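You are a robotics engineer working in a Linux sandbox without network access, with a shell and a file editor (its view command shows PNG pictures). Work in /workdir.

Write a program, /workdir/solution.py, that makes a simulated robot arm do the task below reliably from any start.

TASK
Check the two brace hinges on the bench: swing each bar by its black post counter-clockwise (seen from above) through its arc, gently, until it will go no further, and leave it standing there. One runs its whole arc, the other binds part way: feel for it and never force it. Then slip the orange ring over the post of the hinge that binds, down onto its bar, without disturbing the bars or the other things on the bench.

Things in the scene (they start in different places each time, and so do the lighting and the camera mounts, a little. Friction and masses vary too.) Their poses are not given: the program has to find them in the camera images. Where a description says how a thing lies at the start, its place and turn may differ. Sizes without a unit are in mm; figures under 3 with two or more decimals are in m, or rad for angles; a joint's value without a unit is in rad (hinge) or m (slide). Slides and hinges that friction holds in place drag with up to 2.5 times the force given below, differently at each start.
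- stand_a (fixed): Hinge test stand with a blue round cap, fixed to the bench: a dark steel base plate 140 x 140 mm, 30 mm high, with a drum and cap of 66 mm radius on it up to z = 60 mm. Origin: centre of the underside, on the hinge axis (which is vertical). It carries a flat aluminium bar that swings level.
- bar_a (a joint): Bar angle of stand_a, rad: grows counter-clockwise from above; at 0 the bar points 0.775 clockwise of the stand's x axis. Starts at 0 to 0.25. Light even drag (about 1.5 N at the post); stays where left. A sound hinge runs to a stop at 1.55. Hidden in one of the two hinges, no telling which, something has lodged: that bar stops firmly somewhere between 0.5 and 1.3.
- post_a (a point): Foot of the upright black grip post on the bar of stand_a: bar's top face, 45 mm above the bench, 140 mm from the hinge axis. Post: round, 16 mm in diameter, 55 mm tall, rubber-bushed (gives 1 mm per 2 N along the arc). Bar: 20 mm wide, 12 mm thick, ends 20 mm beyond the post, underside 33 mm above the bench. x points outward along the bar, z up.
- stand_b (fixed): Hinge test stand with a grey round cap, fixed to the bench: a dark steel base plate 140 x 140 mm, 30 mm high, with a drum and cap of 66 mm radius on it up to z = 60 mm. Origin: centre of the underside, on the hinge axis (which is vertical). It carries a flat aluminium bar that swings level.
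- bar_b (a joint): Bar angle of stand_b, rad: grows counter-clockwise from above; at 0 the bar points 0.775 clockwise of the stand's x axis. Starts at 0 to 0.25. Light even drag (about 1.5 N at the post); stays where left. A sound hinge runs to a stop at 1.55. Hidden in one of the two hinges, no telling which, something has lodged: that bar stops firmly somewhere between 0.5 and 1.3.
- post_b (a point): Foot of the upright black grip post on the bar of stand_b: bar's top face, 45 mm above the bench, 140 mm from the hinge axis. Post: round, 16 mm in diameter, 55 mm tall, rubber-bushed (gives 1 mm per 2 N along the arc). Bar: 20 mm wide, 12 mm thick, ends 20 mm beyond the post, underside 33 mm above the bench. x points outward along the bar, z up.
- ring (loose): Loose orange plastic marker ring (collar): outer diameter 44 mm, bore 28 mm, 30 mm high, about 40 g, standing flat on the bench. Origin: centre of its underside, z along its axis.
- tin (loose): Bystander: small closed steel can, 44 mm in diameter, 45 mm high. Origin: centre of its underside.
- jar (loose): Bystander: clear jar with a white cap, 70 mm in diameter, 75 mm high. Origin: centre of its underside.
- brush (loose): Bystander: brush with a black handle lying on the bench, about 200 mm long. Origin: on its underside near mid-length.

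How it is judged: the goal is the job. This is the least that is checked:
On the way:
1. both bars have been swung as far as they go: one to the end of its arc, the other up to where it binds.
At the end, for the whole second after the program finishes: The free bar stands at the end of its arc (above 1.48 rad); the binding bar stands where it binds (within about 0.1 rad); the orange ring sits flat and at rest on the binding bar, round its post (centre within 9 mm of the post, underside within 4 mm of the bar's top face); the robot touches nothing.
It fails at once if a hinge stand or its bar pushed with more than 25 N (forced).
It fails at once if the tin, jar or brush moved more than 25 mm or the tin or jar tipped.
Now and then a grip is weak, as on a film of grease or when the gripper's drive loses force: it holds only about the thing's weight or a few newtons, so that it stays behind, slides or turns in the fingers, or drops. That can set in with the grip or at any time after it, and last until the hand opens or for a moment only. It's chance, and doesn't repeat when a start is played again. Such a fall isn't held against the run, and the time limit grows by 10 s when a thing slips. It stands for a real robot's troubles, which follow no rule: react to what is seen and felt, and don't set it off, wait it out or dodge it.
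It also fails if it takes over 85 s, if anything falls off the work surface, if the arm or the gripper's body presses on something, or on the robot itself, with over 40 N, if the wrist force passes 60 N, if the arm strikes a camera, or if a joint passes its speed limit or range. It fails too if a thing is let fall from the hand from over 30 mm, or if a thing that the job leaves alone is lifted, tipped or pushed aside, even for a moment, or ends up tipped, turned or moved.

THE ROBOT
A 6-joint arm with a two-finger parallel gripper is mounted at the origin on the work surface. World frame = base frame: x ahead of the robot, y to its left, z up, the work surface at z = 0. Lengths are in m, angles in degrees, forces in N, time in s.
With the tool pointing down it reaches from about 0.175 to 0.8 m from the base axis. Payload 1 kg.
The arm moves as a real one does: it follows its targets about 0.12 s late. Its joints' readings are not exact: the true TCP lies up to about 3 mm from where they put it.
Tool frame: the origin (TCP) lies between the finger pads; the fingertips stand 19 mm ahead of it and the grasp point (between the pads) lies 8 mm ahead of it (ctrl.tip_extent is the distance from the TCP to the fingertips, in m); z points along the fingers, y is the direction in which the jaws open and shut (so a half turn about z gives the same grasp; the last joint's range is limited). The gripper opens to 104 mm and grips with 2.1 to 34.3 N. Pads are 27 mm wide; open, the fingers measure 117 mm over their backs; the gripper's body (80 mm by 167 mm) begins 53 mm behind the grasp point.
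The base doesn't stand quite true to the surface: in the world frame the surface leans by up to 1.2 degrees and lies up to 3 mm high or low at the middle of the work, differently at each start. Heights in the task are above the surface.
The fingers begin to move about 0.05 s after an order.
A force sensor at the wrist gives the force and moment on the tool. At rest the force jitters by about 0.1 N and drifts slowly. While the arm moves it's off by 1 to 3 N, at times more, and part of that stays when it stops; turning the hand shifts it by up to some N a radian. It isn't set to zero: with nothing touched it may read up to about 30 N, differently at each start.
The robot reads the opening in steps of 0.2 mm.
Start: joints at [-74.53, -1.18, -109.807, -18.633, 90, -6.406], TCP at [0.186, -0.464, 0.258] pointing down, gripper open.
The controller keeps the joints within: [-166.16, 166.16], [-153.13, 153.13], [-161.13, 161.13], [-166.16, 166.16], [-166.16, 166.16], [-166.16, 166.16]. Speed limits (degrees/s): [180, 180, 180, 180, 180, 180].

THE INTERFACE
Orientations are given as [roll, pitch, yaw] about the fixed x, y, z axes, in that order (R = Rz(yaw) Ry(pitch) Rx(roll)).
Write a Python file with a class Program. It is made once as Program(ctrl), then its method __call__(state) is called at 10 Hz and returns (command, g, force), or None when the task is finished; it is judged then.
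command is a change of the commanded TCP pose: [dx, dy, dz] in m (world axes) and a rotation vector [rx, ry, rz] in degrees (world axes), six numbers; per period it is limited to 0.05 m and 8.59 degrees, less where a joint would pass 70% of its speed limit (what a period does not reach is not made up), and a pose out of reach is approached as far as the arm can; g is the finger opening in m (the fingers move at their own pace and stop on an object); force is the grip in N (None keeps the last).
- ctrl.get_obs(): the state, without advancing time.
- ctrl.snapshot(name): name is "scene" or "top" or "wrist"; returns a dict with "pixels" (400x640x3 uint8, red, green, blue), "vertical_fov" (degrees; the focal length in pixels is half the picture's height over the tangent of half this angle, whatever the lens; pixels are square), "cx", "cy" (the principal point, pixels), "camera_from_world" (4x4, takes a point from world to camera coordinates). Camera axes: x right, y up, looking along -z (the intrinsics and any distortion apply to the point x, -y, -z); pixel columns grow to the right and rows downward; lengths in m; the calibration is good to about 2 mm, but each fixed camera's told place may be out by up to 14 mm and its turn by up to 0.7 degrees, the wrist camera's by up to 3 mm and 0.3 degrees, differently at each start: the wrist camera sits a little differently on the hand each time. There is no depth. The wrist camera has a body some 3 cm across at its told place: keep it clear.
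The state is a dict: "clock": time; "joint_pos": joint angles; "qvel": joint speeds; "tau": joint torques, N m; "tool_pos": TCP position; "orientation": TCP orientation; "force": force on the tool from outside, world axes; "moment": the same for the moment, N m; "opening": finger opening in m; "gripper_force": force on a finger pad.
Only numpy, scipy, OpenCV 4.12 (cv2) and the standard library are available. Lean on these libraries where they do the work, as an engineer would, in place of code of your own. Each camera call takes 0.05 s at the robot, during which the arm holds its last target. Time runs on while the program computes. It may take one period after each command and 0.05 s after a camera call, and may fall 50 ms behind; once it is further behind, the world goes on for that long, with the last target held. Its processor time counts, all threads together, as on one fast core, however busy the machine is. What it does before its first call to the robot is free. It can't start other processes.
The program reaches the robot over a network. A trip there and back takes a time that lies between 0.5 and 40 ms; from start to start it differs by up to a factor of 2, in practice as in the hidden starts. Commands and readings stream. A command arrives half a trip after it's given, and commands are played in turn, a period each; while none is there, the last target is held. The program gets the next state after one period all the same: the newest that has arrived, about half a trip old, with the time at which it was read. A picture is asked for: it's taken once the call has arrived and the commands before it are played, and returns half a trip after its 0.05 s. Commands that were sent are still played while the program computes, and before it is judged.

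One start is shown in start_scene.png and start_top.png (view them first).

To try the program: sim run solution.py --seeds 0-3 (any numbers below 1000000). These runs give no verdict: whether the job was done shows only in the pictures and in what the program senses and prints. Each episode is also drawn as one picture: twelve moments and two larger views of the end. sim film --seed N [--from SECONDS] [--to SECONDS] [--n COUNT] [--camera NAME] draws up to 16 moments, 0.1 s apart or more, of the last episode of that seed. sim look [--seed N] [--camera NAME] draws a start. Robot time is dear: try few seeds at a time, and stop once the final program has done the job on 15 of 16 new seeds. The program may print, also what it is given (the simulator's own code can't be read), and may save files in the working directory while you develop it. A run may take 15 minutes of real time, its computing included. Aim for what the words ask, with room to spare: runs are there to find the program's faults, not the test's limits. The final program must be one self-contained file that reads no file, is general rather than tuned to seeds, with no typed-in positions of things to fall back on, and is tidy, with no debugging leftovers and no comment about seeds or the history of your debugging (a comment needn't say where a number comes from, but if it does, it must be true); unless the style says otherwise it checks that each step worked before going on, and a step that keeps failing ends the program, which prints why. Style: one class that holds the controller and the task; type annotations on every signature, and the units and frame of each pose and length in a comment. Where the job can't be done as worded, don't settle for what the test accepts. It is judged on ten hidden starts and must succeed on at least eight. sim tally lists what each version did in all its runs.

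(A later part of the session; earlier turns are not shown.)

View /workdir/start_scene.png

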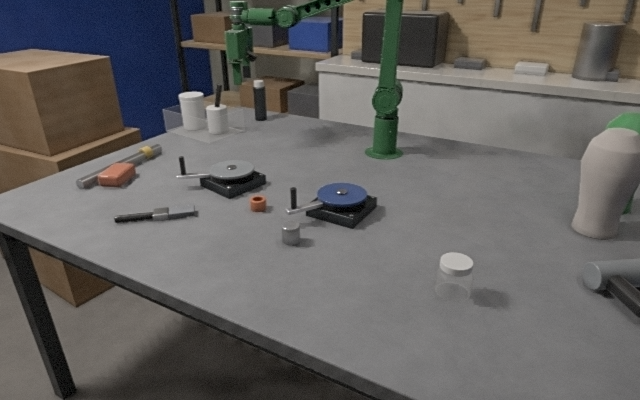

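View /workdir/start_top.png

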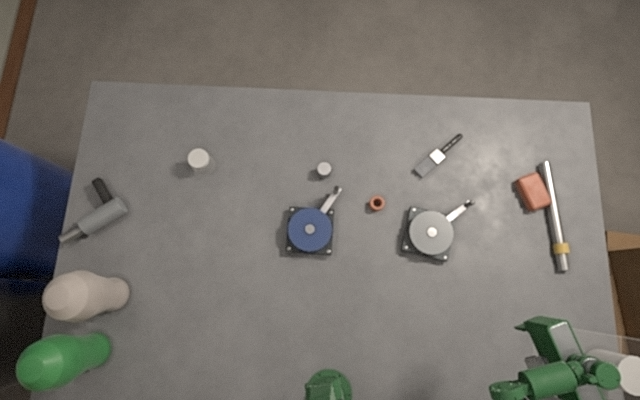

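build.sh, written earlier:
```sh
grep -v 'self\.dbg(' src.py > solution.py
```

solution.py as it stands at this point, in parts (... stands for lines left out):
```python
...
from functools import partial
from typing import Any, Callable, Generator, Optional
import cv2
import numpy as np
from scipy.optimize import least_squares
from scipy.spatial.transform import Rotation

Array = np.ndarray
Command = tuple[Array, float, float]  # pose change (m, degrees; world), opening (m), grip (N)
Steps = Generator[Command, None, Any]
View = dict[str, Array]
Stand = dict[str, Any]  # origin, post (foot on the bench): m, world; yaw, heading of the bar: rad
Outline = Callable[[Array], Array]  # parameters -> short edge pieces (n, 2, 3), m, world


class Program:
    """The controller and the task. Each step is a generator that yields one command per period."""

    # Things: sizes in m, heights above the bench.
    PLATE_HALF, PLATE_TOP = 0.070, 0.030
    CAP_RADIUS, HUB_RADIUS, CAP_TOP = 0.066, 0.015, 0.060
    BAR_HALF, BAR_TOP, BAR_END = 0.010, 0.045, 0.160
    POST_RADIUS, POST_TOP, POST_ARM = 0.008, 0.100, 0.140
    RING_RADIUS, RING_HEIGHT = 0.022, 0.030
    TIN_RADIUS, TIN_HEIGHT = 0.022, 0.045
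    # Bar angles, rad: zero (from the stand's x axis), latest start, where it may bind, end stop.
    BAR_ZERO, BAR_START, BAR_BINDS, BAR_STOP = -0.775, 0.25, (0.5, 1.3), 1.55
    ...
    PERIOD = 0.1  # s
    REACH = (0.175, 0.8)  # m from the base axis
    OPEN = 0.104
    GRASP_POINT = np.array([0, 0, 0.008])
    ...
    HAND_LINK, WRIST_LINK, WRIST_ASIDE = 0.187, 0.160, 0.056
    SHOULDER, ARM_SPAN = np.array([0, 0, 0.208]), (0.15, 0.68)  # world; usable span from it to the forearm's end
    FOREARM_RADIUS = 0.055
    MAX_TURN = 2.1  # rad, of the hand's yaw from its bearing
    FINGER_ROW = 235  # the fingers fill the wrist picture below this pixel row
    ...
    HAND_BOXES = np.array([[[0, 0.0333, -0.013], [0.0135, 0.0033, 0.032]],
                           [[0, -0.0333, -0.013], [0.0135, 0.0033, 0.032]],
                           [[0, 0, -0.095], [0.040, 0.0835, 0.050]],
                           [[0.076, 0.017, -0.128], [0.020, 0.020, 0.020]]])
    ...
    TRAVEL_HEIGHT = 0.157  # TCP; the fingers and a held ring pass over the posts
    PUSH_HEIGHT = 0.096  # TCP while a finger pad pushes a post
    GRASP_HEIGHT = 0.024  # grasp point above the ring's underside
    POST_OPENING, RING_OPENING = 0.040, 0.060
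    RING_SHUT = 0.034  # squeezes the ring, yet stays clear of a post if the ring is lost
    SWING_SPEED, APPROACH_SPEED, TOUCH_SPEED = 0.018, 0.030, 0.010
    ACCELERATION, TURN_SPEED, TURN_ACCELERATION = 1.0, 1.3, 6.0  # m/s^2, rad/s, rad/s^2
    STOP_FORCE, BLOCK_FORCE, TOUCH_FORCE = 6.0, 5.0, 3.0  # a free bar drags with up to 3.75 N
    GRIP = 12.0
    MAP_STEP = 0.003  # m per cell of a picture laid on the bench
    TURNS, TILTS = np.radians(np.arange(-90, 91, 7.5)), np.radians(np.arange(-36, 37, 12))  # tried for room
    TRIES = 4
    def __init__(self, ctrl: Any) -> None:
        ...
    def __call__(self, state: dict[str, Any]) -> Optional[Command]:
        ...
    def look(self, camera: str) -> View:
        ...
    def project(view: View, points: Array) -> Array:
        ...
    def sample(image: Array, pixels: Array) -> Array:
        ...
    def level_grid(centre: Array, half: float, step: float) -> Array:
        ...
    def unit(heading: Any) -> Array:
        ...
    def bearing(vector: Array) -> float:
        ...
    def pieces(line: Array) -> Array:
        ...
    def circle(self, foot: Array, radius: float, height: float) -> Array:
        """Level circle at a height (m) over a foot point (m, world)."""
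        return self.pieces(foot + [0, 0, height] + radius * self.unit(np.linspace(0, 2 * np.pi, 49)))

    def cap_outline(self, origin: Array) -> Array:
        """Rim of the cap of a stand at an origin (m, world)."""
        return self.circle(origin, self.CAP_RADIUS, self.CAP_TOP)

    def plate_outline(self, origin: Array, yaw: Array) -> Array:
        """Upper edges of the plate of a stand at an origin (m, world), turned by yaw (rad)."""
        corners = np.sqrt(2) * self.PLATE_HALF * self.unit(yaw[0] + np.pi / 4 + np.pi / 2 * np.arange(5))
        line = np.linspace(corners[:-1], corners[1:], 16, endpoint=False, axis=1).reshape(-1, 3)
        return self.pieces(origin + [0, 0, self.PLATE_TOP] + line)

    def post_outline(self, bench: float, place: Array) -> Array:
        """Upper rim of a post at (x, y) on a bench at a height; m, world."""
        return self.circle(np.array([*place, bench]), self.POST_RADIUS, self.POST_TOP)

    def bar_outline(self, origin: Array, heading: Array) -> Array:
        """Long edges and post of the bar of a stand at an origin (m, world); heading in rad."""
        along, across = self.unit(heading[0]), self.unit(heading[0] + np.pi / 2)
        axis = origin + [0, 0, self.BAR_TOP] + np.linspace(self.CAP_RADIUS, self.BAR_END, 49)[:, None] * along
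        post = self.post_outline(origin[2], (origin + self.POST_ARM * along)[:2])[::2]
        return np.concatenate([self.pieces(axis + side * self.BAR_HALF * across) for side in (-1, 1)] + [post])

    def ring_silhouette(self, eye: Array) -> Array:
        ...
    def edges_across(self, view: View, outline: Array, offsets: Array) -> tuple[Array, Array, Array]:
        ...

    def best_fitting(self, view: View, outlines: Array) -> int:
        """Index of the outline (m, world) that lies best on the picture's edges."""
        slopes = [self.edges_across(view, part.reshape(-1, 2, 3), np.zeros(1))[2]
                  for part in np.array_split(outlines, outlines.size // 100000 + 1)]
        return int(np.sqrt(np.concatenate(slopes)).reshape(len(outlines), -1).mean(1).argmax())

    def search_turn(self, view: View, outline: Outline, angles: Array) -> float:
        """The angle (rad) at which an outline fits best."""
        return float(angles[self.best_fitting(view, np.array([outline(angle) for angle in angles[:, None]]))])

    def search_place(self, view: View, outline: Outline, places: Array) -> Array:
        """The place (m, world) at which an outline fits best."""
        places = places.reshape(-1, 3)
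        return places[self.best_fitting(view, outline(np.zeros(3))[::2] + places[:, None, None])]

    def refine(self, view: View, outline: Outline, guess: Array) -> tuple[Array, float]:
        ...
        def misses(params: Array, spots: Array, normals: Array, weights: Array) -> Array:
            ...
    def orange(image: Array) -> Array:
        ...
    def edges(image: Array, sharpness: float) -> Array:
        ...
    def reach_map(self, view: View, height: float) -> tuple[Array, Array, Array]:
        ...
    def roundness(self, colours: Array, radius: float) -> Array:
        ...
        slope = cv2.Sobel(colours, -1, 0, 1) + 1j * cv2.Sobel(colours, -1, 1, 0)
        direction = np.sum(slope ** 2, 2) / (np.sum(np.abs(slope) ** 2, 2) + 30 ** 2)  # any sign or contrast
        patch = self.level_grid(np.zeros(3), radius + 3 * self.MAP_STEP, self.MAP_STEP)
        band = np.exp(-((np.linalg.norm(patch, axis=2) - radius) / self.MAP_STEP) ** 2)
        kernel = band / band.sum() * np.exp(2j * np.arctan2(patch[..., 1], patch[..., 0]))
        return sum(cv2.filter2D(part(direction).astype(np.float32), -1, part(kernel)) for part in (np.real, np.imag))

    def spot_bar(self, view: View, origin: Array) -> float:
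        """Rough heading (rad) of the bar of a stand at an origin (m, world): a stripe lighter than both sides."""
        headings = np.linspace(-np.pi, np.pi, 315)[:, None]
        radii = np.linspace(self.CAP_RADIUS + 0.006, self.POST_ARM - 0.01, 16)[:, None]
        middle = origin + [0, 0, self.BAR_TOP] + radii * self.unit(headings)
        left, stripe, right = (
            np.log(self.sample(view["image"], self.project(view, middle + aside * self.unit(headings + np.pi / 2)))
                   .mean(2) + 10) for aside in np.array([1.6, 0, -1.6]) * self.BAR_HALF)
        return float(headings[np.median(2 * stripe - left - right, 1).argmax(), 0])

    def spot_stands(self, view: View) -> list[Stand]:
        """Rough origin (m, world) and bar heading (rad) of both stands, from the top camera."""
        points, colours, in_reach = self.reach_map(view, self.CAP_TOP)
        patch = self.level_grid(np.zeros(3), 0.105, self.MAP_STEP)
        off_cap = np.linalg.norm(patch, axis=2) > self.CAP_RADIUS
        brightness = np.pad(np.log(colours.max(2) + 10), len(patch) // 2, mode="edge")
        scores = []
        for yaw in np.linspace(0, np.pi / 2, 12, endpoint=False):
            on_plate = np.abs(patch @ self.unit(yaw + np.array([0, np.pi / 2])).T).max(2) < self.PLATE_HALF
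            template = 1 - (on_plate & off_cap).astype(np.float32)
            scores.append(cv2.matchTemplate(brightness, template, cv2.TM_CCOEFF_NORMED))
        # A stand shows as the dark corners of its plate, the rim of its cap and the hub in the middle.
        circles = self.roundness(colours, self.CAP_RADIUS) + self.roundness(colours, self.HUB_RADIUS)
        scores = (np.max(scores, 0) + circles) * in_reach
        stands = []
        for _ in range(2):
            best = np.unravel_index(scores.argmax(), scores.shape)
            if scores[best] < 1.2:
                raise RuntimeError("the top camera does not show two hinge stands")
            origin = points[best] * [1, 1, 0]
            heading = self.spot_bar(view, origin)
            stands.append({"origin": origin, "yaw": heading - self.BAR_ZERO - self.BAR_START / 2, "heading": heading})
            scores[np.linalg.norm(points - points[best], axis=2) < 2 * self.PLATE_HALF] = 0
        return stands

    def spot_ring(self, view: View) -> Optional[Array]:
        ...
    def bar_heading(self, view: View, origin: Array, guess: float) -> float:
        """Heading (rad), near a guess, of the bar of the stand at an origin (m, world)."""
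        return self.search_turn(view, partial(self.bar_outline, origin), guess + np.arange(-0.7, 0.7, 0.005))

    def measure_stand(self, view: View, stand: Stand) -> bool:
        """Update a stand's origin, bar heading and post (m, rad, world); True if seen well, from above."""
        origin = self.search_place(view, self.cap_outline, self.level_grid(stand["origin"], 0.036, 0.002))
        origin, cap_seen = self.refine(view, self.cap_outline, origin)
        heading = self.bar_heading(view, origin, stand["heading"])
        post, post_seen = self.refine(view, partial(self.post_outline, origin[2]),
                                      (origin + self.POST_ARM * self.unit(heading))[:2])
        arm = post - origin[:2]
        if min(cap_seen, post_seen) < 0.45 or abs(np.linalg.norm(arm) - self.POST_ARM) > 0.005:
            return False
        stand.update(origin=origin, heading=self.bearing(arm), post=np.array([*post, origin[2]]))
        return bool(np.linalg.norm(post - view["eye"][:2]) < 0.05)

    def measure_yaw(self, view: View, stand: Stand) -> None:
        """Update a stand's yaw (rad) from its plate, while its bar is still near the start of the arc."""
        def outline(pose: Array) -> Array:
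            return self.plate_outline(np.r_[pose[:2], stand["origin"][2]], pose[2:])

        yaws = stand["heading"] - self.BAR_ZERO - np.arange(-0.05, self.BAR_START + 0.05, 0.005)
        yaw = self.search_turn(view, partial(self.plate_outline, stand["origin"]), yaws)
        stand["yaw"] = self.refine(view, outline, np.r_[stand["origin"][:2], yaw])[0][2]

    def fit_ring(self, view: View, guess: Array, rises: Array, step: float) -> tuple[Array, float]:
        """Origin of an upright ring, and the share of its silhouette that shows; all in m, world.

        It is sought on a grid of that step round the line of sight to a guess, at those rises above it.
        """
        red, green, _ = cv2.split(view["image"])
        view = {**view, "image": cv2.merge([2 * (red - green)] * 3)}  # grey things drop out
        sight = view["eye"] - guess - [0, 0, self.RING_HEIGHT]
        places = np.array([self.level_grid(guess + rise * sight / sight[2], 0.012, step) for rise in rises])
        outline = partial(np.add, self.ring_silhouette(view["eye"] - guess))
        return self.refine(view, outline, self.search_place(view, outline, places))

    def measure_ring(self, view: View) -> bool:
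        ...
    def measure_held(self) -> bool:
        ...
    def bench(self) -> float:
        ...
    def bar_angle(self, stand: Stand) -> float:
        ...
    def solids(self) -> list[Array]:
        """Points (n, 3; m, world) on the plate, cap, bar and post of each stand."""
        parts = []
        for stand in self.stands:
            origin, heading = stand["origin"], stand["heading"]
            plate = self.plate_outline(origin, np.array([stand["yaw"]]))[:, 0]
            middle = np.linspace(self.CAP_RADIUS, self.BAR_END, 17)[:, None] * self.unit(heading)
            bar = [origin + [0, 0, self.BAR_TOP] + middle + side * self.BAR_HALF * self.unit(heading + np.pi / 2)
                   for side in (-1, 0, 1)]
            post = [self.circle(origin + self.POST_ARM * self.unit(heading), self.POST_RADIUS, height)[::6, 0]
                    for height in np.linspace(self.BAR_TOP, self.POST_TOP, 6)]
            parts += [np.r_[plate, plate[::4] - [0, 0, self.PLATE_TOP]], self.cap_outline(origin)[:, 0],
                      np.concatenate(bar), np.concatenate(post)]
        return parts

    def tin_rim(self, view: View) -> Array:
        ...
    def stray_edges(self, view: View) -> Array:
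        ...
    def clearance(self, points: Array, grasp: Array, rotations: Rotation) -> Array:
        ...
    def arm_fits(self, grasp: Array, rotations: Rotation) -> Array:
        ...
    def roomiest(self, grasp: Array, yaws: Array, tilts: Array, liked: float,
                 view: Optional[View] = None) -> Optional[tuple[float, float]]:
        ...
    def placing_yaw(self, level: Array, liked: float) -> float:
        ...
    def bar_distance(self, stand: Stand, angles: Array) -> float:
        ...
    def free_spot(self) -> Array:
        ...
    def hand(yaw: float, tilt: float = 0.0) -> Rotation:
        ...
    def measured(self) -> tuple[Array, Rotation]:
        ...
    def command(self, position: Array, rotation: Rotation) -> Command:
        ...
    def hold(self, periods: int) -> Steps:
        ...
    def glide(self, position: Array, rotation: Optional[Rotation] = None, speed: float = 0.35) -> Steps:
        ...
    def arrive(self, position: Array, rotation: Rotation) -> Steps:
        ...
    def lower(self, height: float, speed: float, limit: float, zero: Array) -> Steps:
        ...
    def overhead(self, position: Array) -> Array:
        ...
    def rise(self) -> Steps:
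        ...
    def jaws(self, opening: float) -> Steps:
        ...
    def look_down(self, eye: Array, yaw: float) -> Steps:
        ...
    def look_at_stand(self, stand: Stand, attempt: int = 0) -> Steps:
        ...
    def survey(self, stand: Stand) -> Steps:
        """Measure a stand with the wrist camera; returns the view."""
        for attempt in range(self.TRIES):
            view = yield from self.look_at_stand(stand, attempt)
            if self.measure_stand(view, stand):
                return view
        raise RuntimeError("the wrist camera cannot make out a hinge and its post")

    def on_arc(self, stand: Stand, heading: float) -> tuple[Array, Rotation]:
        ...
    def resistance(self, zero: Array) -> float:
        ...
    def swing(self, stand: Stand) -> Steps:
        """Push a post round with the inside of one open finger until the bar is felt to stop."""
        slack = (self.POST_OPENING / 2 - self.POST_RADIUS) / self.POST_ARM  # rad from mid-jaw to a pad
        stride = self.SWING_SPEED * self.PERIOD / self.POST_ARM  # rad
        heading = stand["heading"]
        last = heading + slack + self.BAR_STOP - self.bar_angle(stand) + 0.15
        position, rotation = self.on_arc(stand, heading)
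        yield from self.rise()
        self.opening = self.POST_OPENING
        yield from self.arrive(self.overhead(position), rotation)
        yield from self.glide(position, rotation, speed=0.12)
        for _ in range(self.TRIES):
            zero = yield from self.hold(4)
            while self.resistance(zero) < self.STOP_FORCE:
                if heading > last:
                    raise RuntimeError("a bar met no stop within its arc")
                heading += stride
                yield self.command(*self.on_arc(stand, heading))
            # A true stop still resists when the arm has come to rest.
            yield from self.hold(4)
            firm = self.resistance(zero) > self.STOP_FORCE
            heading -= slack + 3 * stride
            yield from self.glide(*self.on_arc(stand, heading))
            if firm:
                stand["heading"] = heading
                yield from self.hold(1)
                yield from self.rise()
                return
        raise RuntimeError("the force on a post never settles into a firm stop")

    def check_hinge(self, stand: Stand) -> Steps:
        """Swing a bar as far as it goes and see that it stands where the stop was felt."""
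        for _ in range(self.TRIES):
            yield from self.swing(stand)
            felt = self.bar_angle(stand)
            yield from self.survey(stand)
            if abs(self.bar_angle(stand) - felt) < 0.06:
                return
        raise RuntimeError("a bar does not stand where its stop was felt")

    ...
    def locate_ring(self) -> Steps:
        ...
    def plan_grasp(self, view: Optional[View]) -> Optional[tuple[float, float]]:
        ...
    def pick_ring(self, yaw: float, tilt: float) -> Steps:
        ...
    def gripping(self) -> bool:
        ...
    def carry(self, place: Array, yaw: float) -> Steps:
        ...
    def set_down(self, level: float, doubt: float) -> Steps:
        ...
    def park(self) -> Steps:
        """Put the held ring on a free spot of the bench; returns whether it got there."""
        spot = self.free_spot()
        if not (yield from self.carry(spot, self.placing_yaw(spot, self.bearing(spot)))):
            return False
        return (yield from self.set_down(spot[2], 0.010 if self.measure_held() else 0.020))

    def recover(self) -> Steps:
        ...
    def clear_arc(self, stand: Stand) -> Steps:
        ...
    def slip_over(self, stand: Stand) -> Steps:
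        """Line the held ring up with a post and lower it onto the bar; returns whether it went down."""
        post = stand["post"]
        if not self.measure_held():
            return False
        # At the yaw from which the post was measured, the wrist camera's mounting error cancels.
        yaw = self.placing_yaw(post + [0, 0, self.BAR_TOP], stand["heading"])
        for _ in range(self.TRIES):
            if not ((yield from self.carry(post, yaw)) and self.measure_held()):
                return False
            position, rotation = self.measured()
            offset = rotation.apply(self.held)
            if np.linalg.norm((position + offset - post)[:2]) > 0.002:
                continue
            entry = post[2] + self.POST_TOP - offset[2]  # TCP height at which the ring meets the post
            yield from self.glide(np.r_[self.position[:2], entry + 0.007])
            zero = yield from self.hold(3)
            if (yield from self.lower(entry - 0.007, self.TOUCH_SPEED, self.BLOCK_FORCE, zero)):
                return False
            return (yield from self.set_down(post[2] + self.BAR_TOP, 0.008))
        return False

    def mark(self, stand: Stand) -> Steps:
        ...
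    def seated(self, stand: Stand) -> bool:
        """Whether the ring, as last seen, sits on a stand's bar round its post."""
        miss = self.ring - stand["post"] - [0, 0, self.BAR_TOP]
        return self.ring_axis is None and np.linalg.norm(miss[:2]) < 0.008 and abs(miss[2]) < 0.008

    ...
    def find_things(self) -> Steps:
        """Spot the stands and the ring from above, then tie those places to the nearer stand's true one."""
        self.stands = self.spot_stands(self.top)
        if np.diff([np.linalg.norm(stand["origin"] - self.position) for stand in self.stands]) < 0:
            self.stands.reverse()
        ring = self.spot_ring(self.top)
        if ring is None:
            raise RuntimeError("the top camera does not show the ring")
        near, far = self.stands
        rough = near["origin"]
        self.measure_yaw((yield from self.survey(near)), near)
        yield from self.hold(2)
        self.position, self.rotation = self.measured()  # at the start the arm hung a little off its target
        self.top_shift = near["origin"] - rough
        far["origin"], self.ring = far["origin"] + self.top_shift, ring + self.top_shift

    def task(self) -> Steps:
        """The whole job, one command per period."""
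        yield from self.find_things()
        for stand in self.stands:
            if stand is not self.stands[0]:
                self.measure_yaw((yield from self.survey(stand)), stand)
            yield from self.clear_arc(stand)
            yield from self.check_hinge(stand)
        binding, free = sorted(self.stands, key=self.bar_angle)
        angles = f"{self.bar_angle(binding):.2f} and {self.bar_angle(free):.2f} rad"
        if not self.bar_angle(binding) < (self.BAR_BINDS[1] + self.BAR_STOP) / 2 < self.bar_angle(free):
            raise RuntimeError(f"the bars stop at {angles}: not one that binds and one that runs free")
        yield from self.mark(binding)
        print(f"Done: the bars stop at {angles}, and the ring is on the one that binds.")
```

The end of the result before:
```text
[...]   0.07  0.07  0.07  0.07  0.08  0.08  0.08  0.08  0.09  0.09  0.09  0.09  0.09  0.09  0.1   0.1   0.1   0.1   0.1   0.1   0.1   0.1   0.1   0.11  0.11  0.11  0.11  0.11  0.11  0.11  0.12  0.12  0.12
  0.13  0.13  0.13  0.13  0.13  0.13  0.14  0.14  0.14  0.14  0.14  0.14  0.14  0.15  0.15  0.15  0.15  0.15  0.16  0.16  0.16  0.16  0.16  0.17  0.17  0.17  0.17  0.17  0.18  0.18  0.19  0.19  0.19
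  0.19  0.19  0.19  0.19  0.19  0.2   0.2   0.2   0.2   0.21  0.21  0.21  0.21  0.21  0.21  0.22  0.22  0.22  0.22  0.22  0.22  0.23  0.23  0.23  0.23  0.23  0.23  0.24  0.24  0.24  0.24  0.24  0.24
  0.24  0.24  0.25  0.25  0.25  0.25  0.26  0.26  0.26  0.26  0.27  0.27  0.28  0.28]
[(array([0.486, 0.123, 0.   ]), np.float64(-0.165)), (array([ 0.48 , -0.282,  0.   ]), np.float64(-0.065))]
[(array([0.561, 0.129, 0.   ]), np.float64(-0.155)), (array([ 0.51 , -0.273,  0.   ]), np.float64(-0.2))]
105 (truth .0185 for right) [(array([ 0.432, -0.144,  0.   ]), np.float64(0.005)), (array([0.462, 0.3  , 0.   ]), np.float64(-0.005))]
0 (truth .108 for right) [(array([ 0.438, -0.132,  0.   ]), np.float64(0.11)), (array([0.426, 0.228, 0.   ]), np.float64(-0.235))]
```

```bash
cd /workdir; python3 - <<'E'
s=open('src.py').read()
def rep(a,b):
    global s
    assert a in s,a; s=s.replace(a,b)
def sub(a,b,new):
    global s
    i=s.index(a); j=s.index(b,i) if b else len(s); s=s[:i]+new+s[j:]
sub("    def measure_yaw","    def fit_ring","")
sub("    def spot_bar","    def spot_stands",'''    def lightness(self, view: View, points: Array) -> Array:
        """Log brightness at a table of points (rows, columns, 3; m, world)."""
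        return np.log(self.sample(view["image"], self.project(view, points)).mean(2) + 10)

    def spot_bar(self, view: View, origin: Array) -> float:
        """Rough heading (rad) of the bar of a stand at an origin (m, world): a stripe lighter than both sides."""
        headings = np.linspace(-np.pi, np.pi, 315)[:, None]
        radii = np.linspace(self.CAP_RADIUS + 0.006, self.POST_ARM - 0.01, 16)[:, None]
        middle = origin + [0, 0, self.BAR_TOP] + radii * self.unit(headings)
        aside = 1.6 * self.BAR_HALF * self.unit(headings + np.pi / 2)
        left, stripe, right = (self.lightness(view, middle + side * aside) for side in (1, 0, -1))
        return float(headings[np.median(2 * stripe - left - right, 1).argmax(), 0])

    def spot_yaw(self, view: View, origin: Array, heading: float) -> float:
        """Yaw (rad) of a stand at an origin (m, world) whose bar starts at a heading, by two light screws."""
        yaws = heading - self.BAR_ZERO - np.arange(-0.04, self.BAR_START + 0.04, 0.005)
        corners = self.unit(yaws[:, None] + np.array([1, -3]) * np.pi / 4)  # the two the bar does not cover
        screws = origin + [0, 0, self.PLATE_TOP] + self.SCREW_ARM * corners[:, :, None]
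        around = self.unit(np.arange(8) * np.pi / 4)
        head, plate = (self.lightness(view, (screws + radius * around).reshape(len(yaws), -1, 3)).mean(1)
                       for radius in (0.002, 0.008))
        return float(yaws[np.argmax(head - plate)])

''')
rep('''            stands.append({"origin": origin, "yaw": heading - self.BAR_ZERO - self.BAR_START / 2, "heading": heading})''',
'''            yaw = self.spot_yaw(view, origin, heading)
            stands.append({"origin": origin, "yaw": yaw, "heading": heading, "heights": []})''')
rep('"""Rough origin (m, world) and bar heading (rad) of both','"""Rough origin (m, world), yaw and bar heading (rad) of both')
rep("PLATE_HALF, PLATE_TOP = 0.070, 0.030","PLATE_HALF, PLATE_TOP, SCREW_ARM = 0.070, 0.030, 0.0855")
rep("# origin, post (foot on the bench): m, world; yaw, heading of the bar: rad","# origin, post (on the bench), measured heights: m, world; yaw, bar heading: rad")
rep("        stand.update(origin=origin,",'''        stand["heights"].append(origin[2])
        origin[2] = np.mean(stand["heights"])
        stand.update(origin=origin,''')
rep("def plate_outline(self, origin: Array, yaw: Array)","def plate_outline(self, origin: Array, yaw: float)"); rep("self.unit(yaw[0] + np.pi / 4","self.unit(yaw + np.pi / 4")
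rep('np.array([stand["yaw"]]))[:, 0]','stand["yaw"])[:, 0]')
rep("def bar_outline(self, origin: Array, heading: Array)","def bar_outline(self, origin: Array, heading: float)"); rep("self.unit(heading[0]), self.unit(heading[0] + np.pi / 2)","self.unit(heading), self.unit(heading + np.pi / 2)")
sub("    def search_turn","    def search_place","")
rep("        return self.search_turn(view, partial(self.bar_outline, origin), guess + np.arange(-0.7, 0.7, 0.005))",
'''        headings = guess + np.arange(-0.7, 0.7, 0.005)
        return float(headings[self.best_fitting(view, np.array([self.bar_outline(origin, h) for h in headings]))])''')
rep("        self.measure_yaw((yield from self.survey(near)), near)","        yield from self.survey(near)")
rep("self.measure_yaw((yield from self.survey(stand)), stand)","yield from self.survey(stand)")
rep('''"""Measure a stand with the wrist camera; returns the view."""''','''"""Measure a stand with the wrist camera."""''')
rep('''            if self.measure_stand(view, stand):
                return view''','''            if self.measure_stand(view, stand):
                return''')
rep("self.bar_angle(stand) + 0.15","self.bar_angle(stand) + 0.3")
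rep("abs(miss[2]) < 0.008","abs(miss[2]) < 0.016")
rep("        return self.ring_axis is None and np.linalg.norm(miss","        # The height, judged from the ring's size, only tells the bar from the post's top and the bench.\n        return self.ring_axis is None and np.linalg.norm(miss")
rep("self.BAR_TOP, 0.008))","self.BAR_TOP, 0.012))"); rep("entry + 0.007","entry + 0.011"); rep("entry - 0.007","entry - 0.005")
rep("0.010 if self.measure_held() else 0.020","0.012 if self.measure_held() else 0.022")
rep("        if not self.bar_angle(binding) < (self.BAR_BINDS[1] + self.BAR_STOP) / 2 < self.bar_angle(free):",
"        if self.bar_angle(binding) > self.BAR_BINDS[1] + 0.1 or self.bar_angle(free) < self.BAR_STOP - 0.15:")
open('src.py','w').write(s)
E
sh build.sh; awk 'length>120{print FILENAME": "FNR}' solution.py; python3 -m pyflakes solution.py; md5sum solution.py; sim run solution.py --seeds 300-307 | grep -v drawn
```

```text
fe98fa8bb5f258f78e61609a3ec5419e  solution.py
seed 300: ran (57.96 s, 0.31 s of it while the program computed)
  peaks (forces smoothed over 0.04 s; joint_speed as a share of its limit): {'wrist_N': 12.4, 'joint_speed': 0.59}
  printed:
    At 41.5 s the ring is not in the hand: trying again.
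    Done: the bars stop at 1.16 and 1.54 rad, and the ring is on the one that binds.
seed 301: ran (50.2 s, 0.23 s of it while the program computed)
  peaks (forces smoothed over 0.04 s; joint_speed as a share of its limit): {'wrist_N': 10.13, 'joint_speed': 0.51}
  printed:
    Done: the bars stop at 0.66 and 1.54 rad, and the ring is on the one that binds.
seed 302: ran (62.63 s, 0.3 s of it while the program computed)
  peaks (forces smoothed over 0.04 s; joint_speed as a share of its limit): {'wrist_N': 11.99, 'joint_speed': 0.57}
  printed:
    Done: the bars stop at 0.65 and 1.56 rad, and the ring is on the one that binds.
seed 303: ran (66.93 s, 0.29 s of it while the program computed)
  peaks (forces smoothed over 0.04 s; joint_speed as a share of its limit): {'wrist_N': 13.51, 'joint_speed': 0.46}
  printed:
    Done: the bars stop at 0.67 and 1.56 rad, and the ring is on the one that binds.
seed 304: ran (51.09 s, 0.2 s of it while the program computed)
  peaks (forces smoothed over 0.04 s; joint_speed as a share of its limit): {'wrist_N': 10.3, 'joint_speed': 0.38}
  printed:
    Done: the bars stop at 0.64 and 1.54 rad, and the ring is on the one that binds.
seed 305: ran (68.81 s, 0.33 s of it while the program computed)
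  peaks (forces smoothed over 0.04 s; joint_speed as a share of its limit): {'wrist_N': 10.18, 'joint_speed': 0.57}
  printed:
    Done: the bars stop at 1.16 and 1.55 rad, and the ring is on the one that binds.
seed 306: ran (51.5 s, 0.2 s of it while the program computed)
  peaks (forces smoothed over 0.04 s; joint_speed as a share of its limit): {'wrist_N': 13.44, 'joint_speed': 0.52}
  printed:
    Done: the bars stop at 0.63 and 1.54 rad, and the ring is on the one that binds.
seed 307: ran (54.82 s, 0.24 s of it while the program computed)
  peaks (forces smoothed over 0.04 s; joint_speed as a share of its limit): {'wrist_N': 12.51, 'joint_speed': 0.57}
  printed:
    Done: the bars stop at 1.16 and 1.54 rad, and the ring is on the one that binds.
8 run
```

```bash
cd /workdir; sim run solution.py --seeds 308-315 | grep -v drawn; python3 - <<'E'
import cv2,glob,numpy as np,os
f=[max(glob.glob(f'pics/film_*_{s}.png'),key=os.path.getmtime) for s in range(300,316)]
im=[cv2.imread(x)[675:] for x in f]
t=[np.hstack([i[:,170:430][:330],cv2.resize(i[60:390,700:1130],(430,330))]) for i in im]
for k in(0,1): cv2.imwrite(f'e{k}.png',np.vstack([np.hstack(t[8*k+i:8*k+i+2]) for i in range(0,8,2)]))
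E
sim tally
```

View /workdir/e0.png

View /workdir/e1.png

```text
seed 308: ran (49.61 s, 0.25 s of it while the program computed)
  peaks (forces smoothed over 0.04 s; joint_speed as a share of its limit): {'wrist_N': 13.78, 'joint_speed': 0.54}
  printed:
    Done: the bars stop at 0.66 and 1.56 rad, and the ring is on the one that binds.
seed 309: ran (49.23 s, 0.23 s of it while the program computed)
  peaks (forces smoothed over 0.04 s; joint_speed as a share of its limit): {'wrist_N': 8.59, 'joint_speed': 0.31}
  printed:
    Done: the bars stop at 0.64 and 1.54 rad, and the ring is on the one that binds.
seed 310: ran (55.93 s, 0.23 s of it while the program computed)
  peaks (forces smoothed over 0.04 s; joint_speed as a share of its limit): {'wrist_N': 12.97, 'joint_speed': 0.52}
  printed:
    Done: the bars stop at 1.15 and 1.55 rad, and the ring is on the one that binds.
seed 311: ran (64.57 s, 0.33 s of it while the program computed)
  peaks (forces smoothed over 0.04 s; joint_speed as a share of its limit): {'wrist_N': 11.72, 'joint_speed': 0.6}
  printed:
    At 45.3 s the ring is not in the hand: trying again.
    Done: the bars stop at 1.16 and 1.55 rad, and the ring is on the one that binds.
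seed 312: ran (55.37 s, 0.21 s of it while the program computed)
  peaks (forces smoothed over 0.04 s; joint_speed as a share of its limit): {'wrist_N': 13.76, 'joint_speed': 0.52}
  printed:
    Done: the bars stop at 1.17 and 1.55 rad, and the ring is on the one that binds.
seed 313: ran (65.83 s, 0.28 s of it while the program computed)
  peaks (forces smoothed over 0.04 s; joint_speed as a share of its limit): {'wrist_N': 12.52, 'joint_speed': 0.57}
  printed:
    Done: the bars stop at 1.15 and 1.55 rad, and the ring is on the one that binds.
seed 314: ran (60.13 s, 0.31 s of it while the program computed)
  peaks (forces smoothed over 0.04 s; joint_speed as a share of its limit): {'wrist_N': 11.81, 'joint_speed': 0.55}
  printed:
    At 40.0 s the ring is not in the hand: trying again.
    Done: the bars stop at 0.65 and 1.54 rad, and the ring is on the one that binds.
seed 315: ran (51.78 s, 0.23 s of it while the program computed)
  peaks (forces smoothed over 0.04 s; joint_speed as a share of its limit): {'wrist_N': 11.83, 'joint_speed': 0.58}
  printed:
    Done: the bars stop at 1.15 and 1.56 rad, and the ring is on the one that binds.
8 run
version 1, probe.py: 1 runs, on seeds 0; peak wrist force 1 N, highest fall 0 mm, largest shift of a thing to be left alone 0 mm
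version 2, dev.py: 2 runs, on seeds 0-1; peak wrist force 12 N, highest fall 0 mm, largest shift of a thing to be left alone 3 mm
version 3, dev.py: 2 runs, on seeds 0-1; peak wrist force 11 N, highest fall 0 mm, largest shift of a thing to be left alone 3 mm
version 4, dev.py: 4 runs, on seeds 9,17,21,27; peak wrist force 14 N, highest fall 0 mm, largest shift of a thing to be left alone 3 mm
version 5, dev.py: 1 runs, on seeds 2; peak wrist force 5 N, highest fall 0 mm, largest shift of a thing to be left alone 0 mm
version 6, dev.py: 1 runs, on seeds 2; peak wrist force 5 N, highest fall 0 mm, largest shift of a thing to be left alone 0 mm
version 7, dev.py: 1 runs, on seeds 2; peak wrist force 8 N, highest fall 0 mm, largest shift of a thing to be left alone 0 mm
version 8, solution.py: 8 runs, on seeds 100-107; peak wrist force 14 N, highest fall 0 mm, largest shift of a thing to be left alone 3 mm
version 9, dev.py: 1 runs, on seeds 105; peak wrist force 11 N, highest fall 0 mm, largest shift of a thing to be left alone 0 mm
version 10, solution.py: 8 runs, on seeds 200-207; peak wrist force 13 N, highest fall 0 mm, largest shift of a thing to be left alone 3 mm
version 11, dev.py: 2 runs, on seeds 200,205; peak wrist force 12 N, highest fall 0 mm, largest shift of a thing to be left alone 3 mm
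version 12, solution.py as it stands: 16 runs, on seeds 300-315; peak wrist force 14 N, highest fall 0 mm, largest shift of a thing to be left alone 3 mm
```

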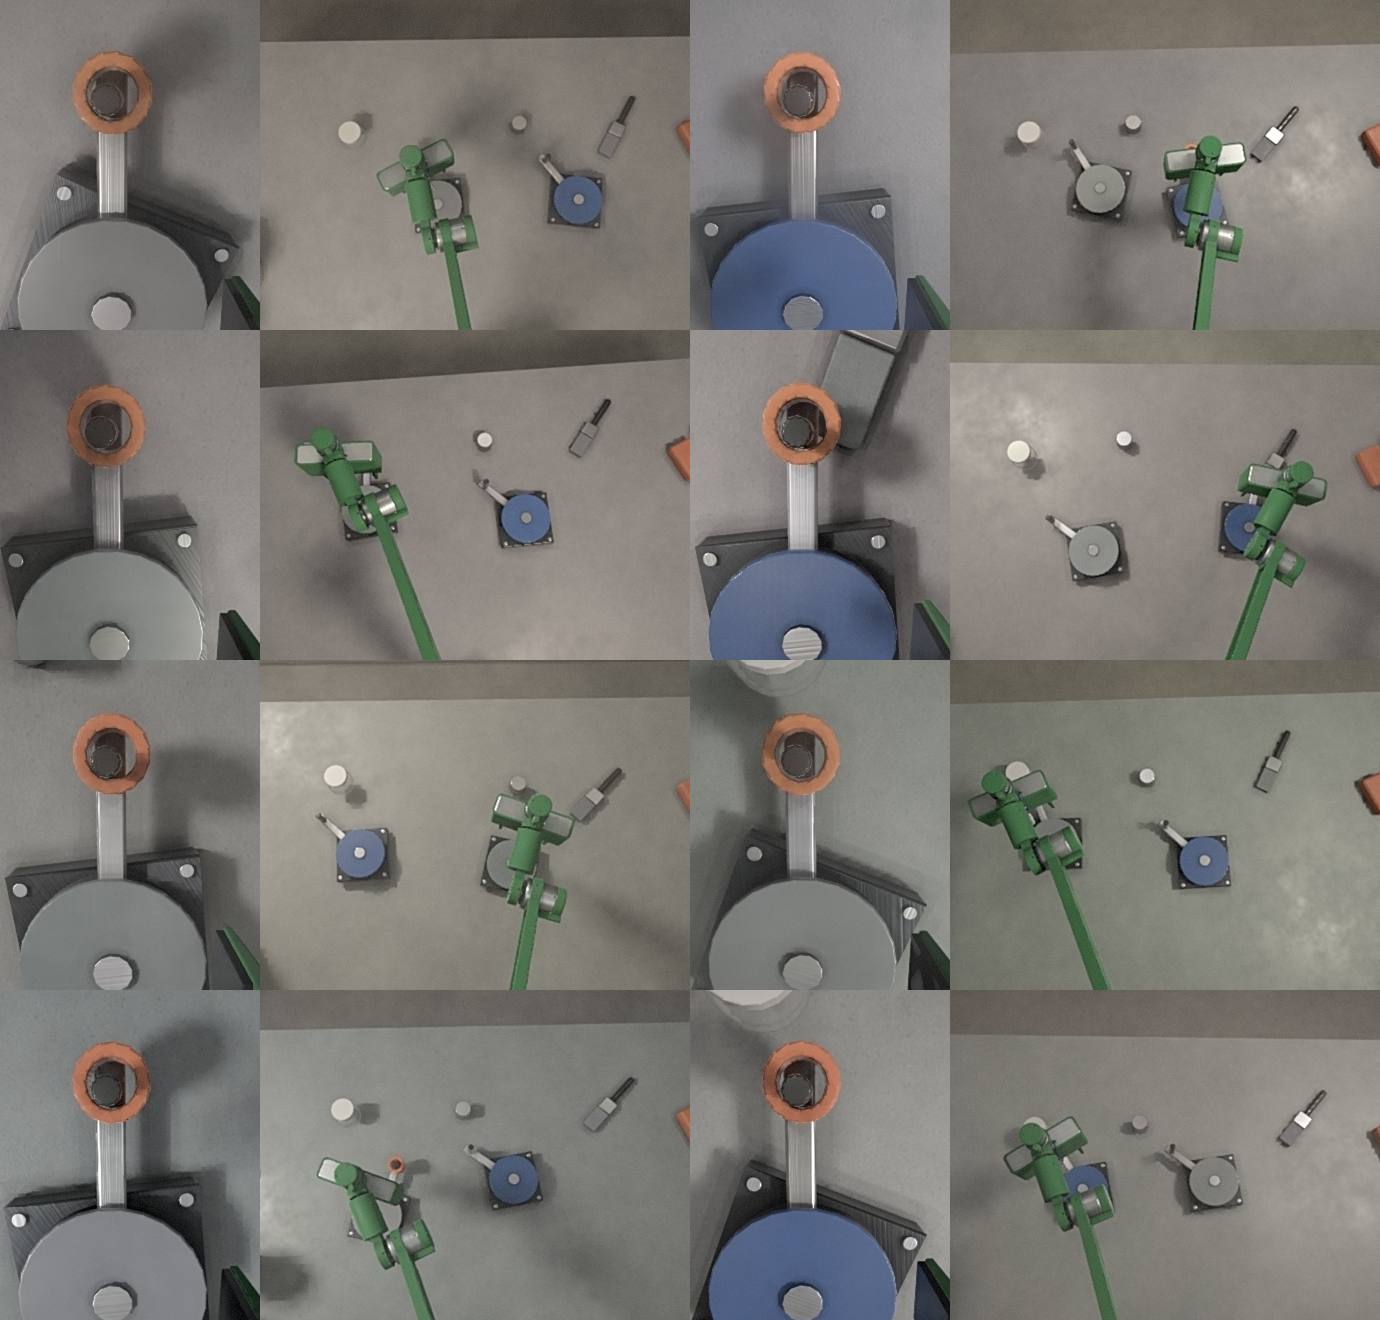

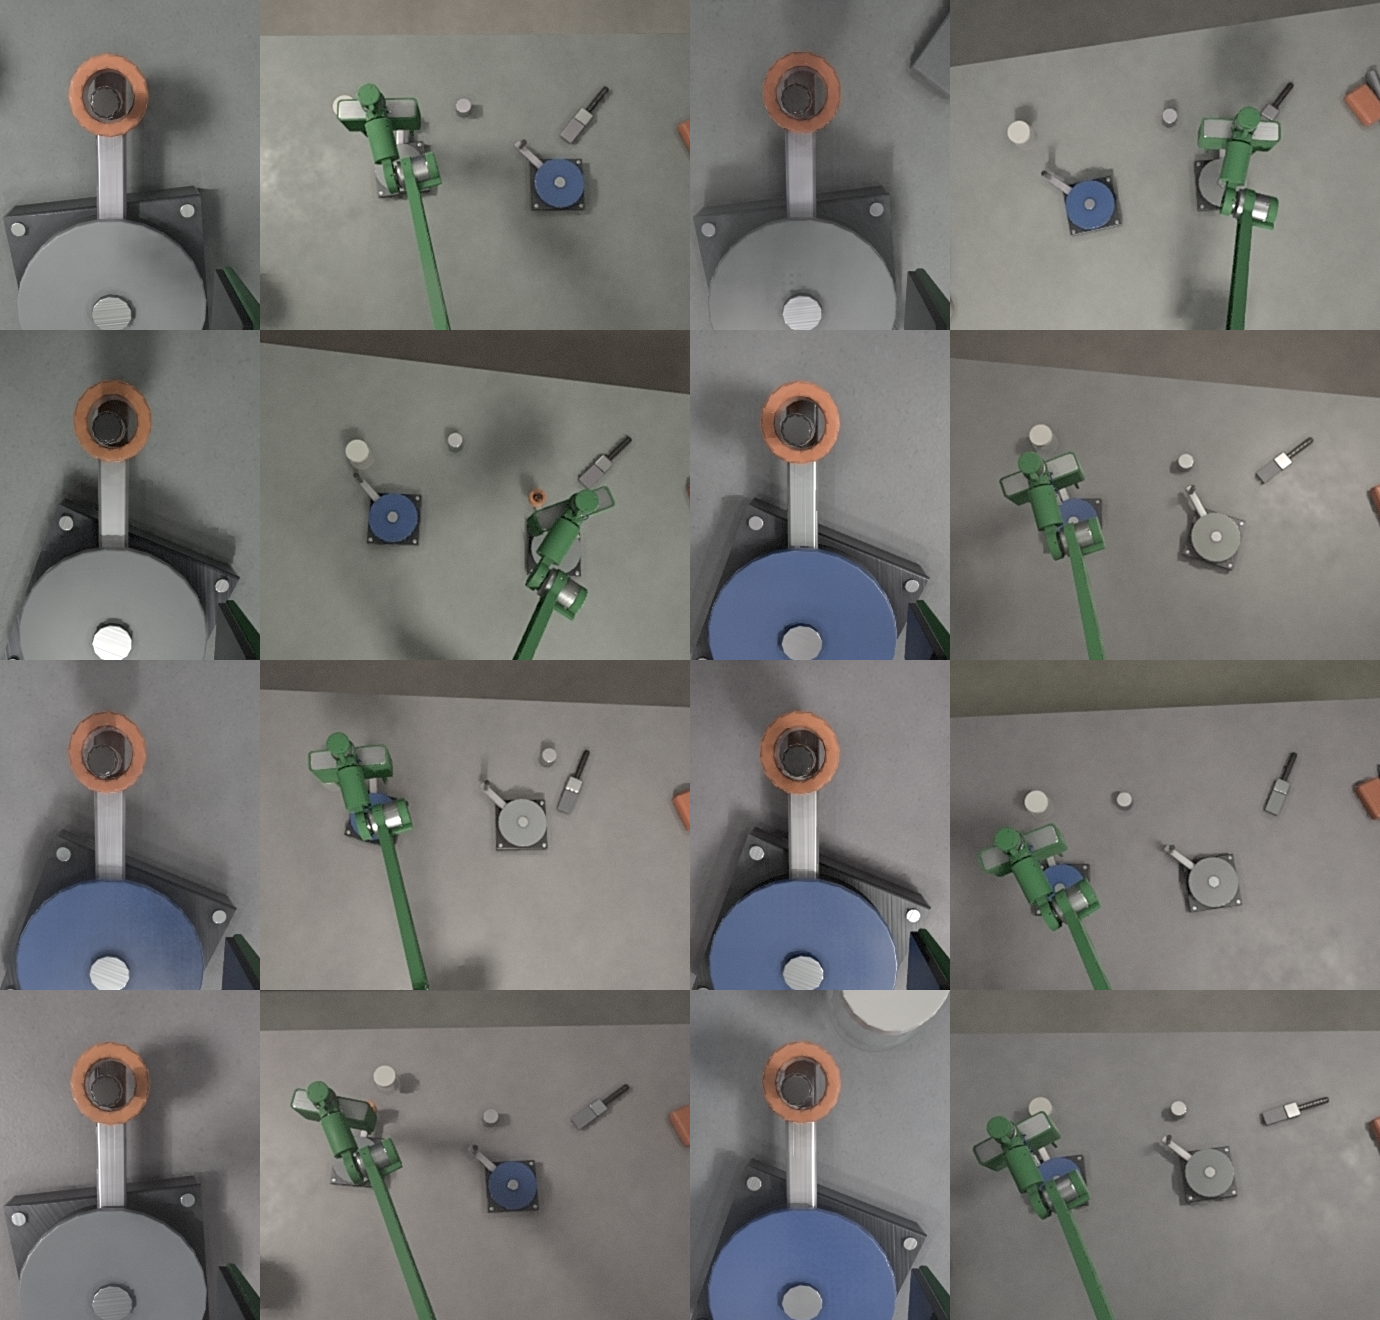

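```bash
cd /workdir; sim film --seed 300 --from 39.5 --to 42 --n 6 --camera wrist; sim film --seed 311 --from 42 --to 47 --n 6 --camera wrist; sim film --seed 314 --from 37 --to 42 --n 6 --camera wrist; for s in 300 304 306 312; do sim film --seed $s --from 0 --to 100 --n 2 --camera top; done; python3 -c "
import cv2,glob
for f in sorted(glob.glob('pics/part*')): print(f,cv2.imread(f).shape)"
```

```text
picture: /workdir/pics/part_1_300.png
picture: /workdir/pics/part_2_311.png
picture: /workdir/pics/part_3_314.png
picture: /workdir/pics/part_4_300.png
picture: /workdir/pics/part_5_304.png
picture: /workdir/pics/part_6_306.png
picture: /workdir/pics/part_7_312.png
pics/part_0_2.png (900, 1200, 3)
pics/part_1_300.png (600, 1200, 3)
pics/part_2_311.png (600, 1200, 3)
pics/part_3_314.png (600, 1200, 3)
pics/part_4_300.png (450, 1200, 3)
pics/part_5_304.png (450, 1200, 3)
pics/part_6_306.png (450, 1200, 3)
pics/part_7_312.png (450, 1200, 3)
```

```bash
cd /workdir; python3 -c "
import cv2,glob,numpy as np
f=sorted(glob.glob('pics/part_[4-7]*')); o=[]
for x in f:
    i=cv2.imread(x); a,b=i[:,:600],i[:,600:]; o.append(np.hstack([a[60:330],cv2.convertScaleAbs(cv2.absdiff(a,b),alpha=6)[60:330]]))
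cv2.imwrite('m.png',np.vstack(o))
cv2.imwrite('m2.png',np.vstack([cv2.resize(cv2.imread(x),None,fx=.75,fy=.75) for x in sorted(glob.glob('pics/part_[1-3]*'))]))"
```

View /workdir/m.png

View /workdir/m2.png

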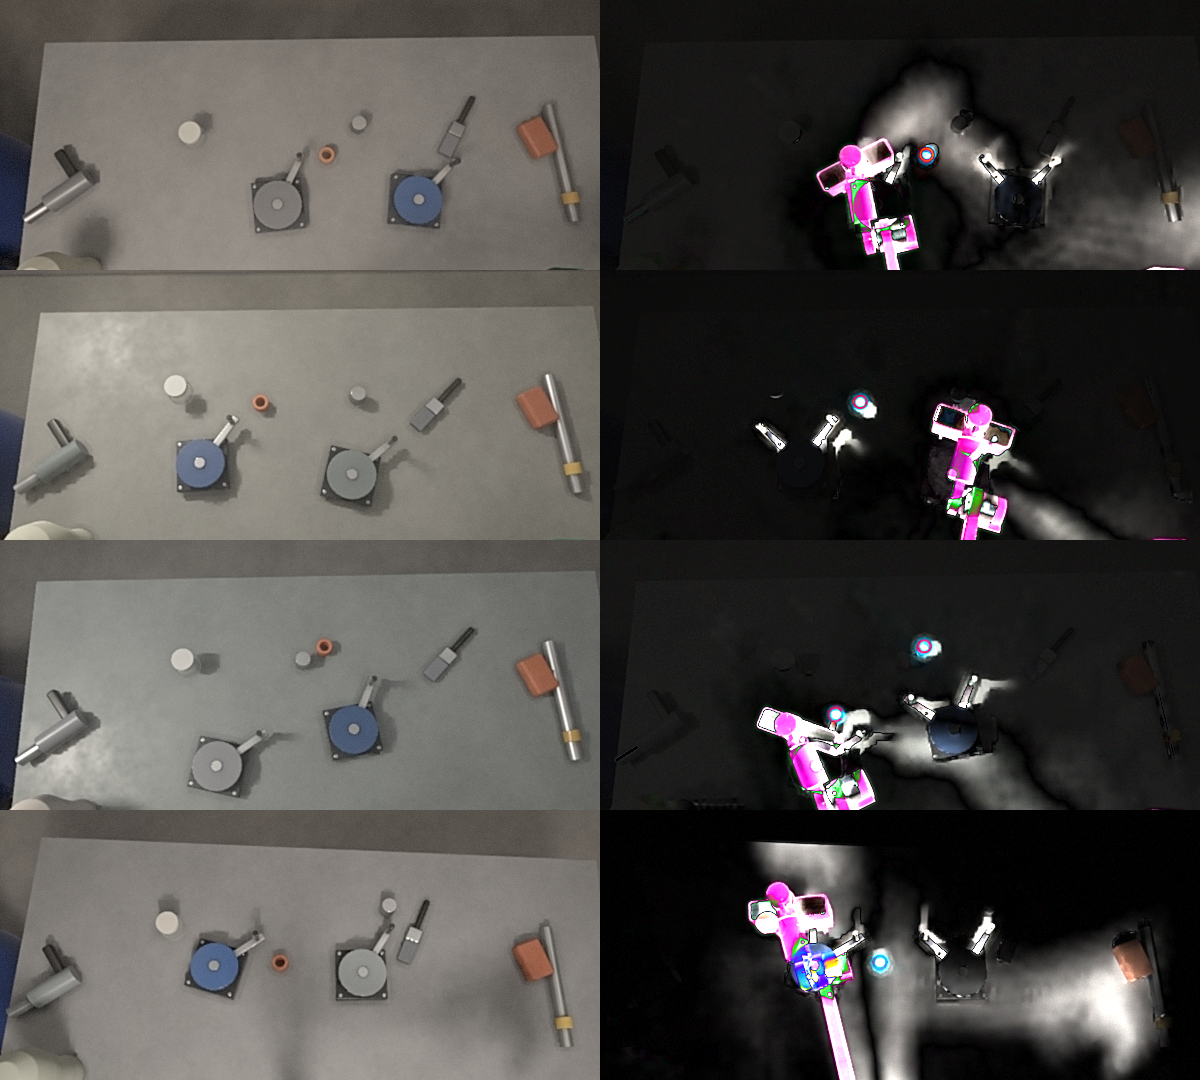

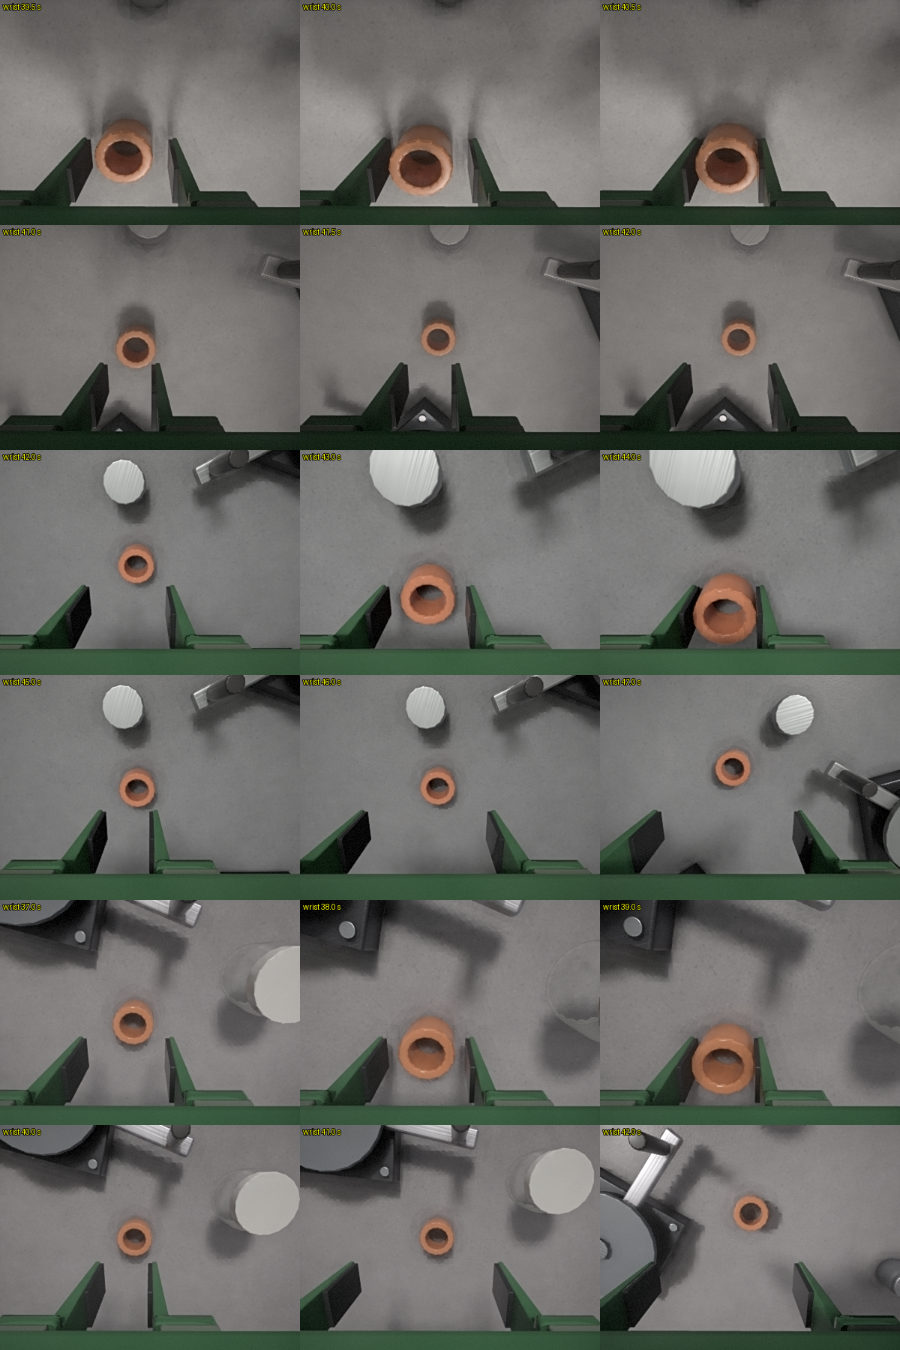

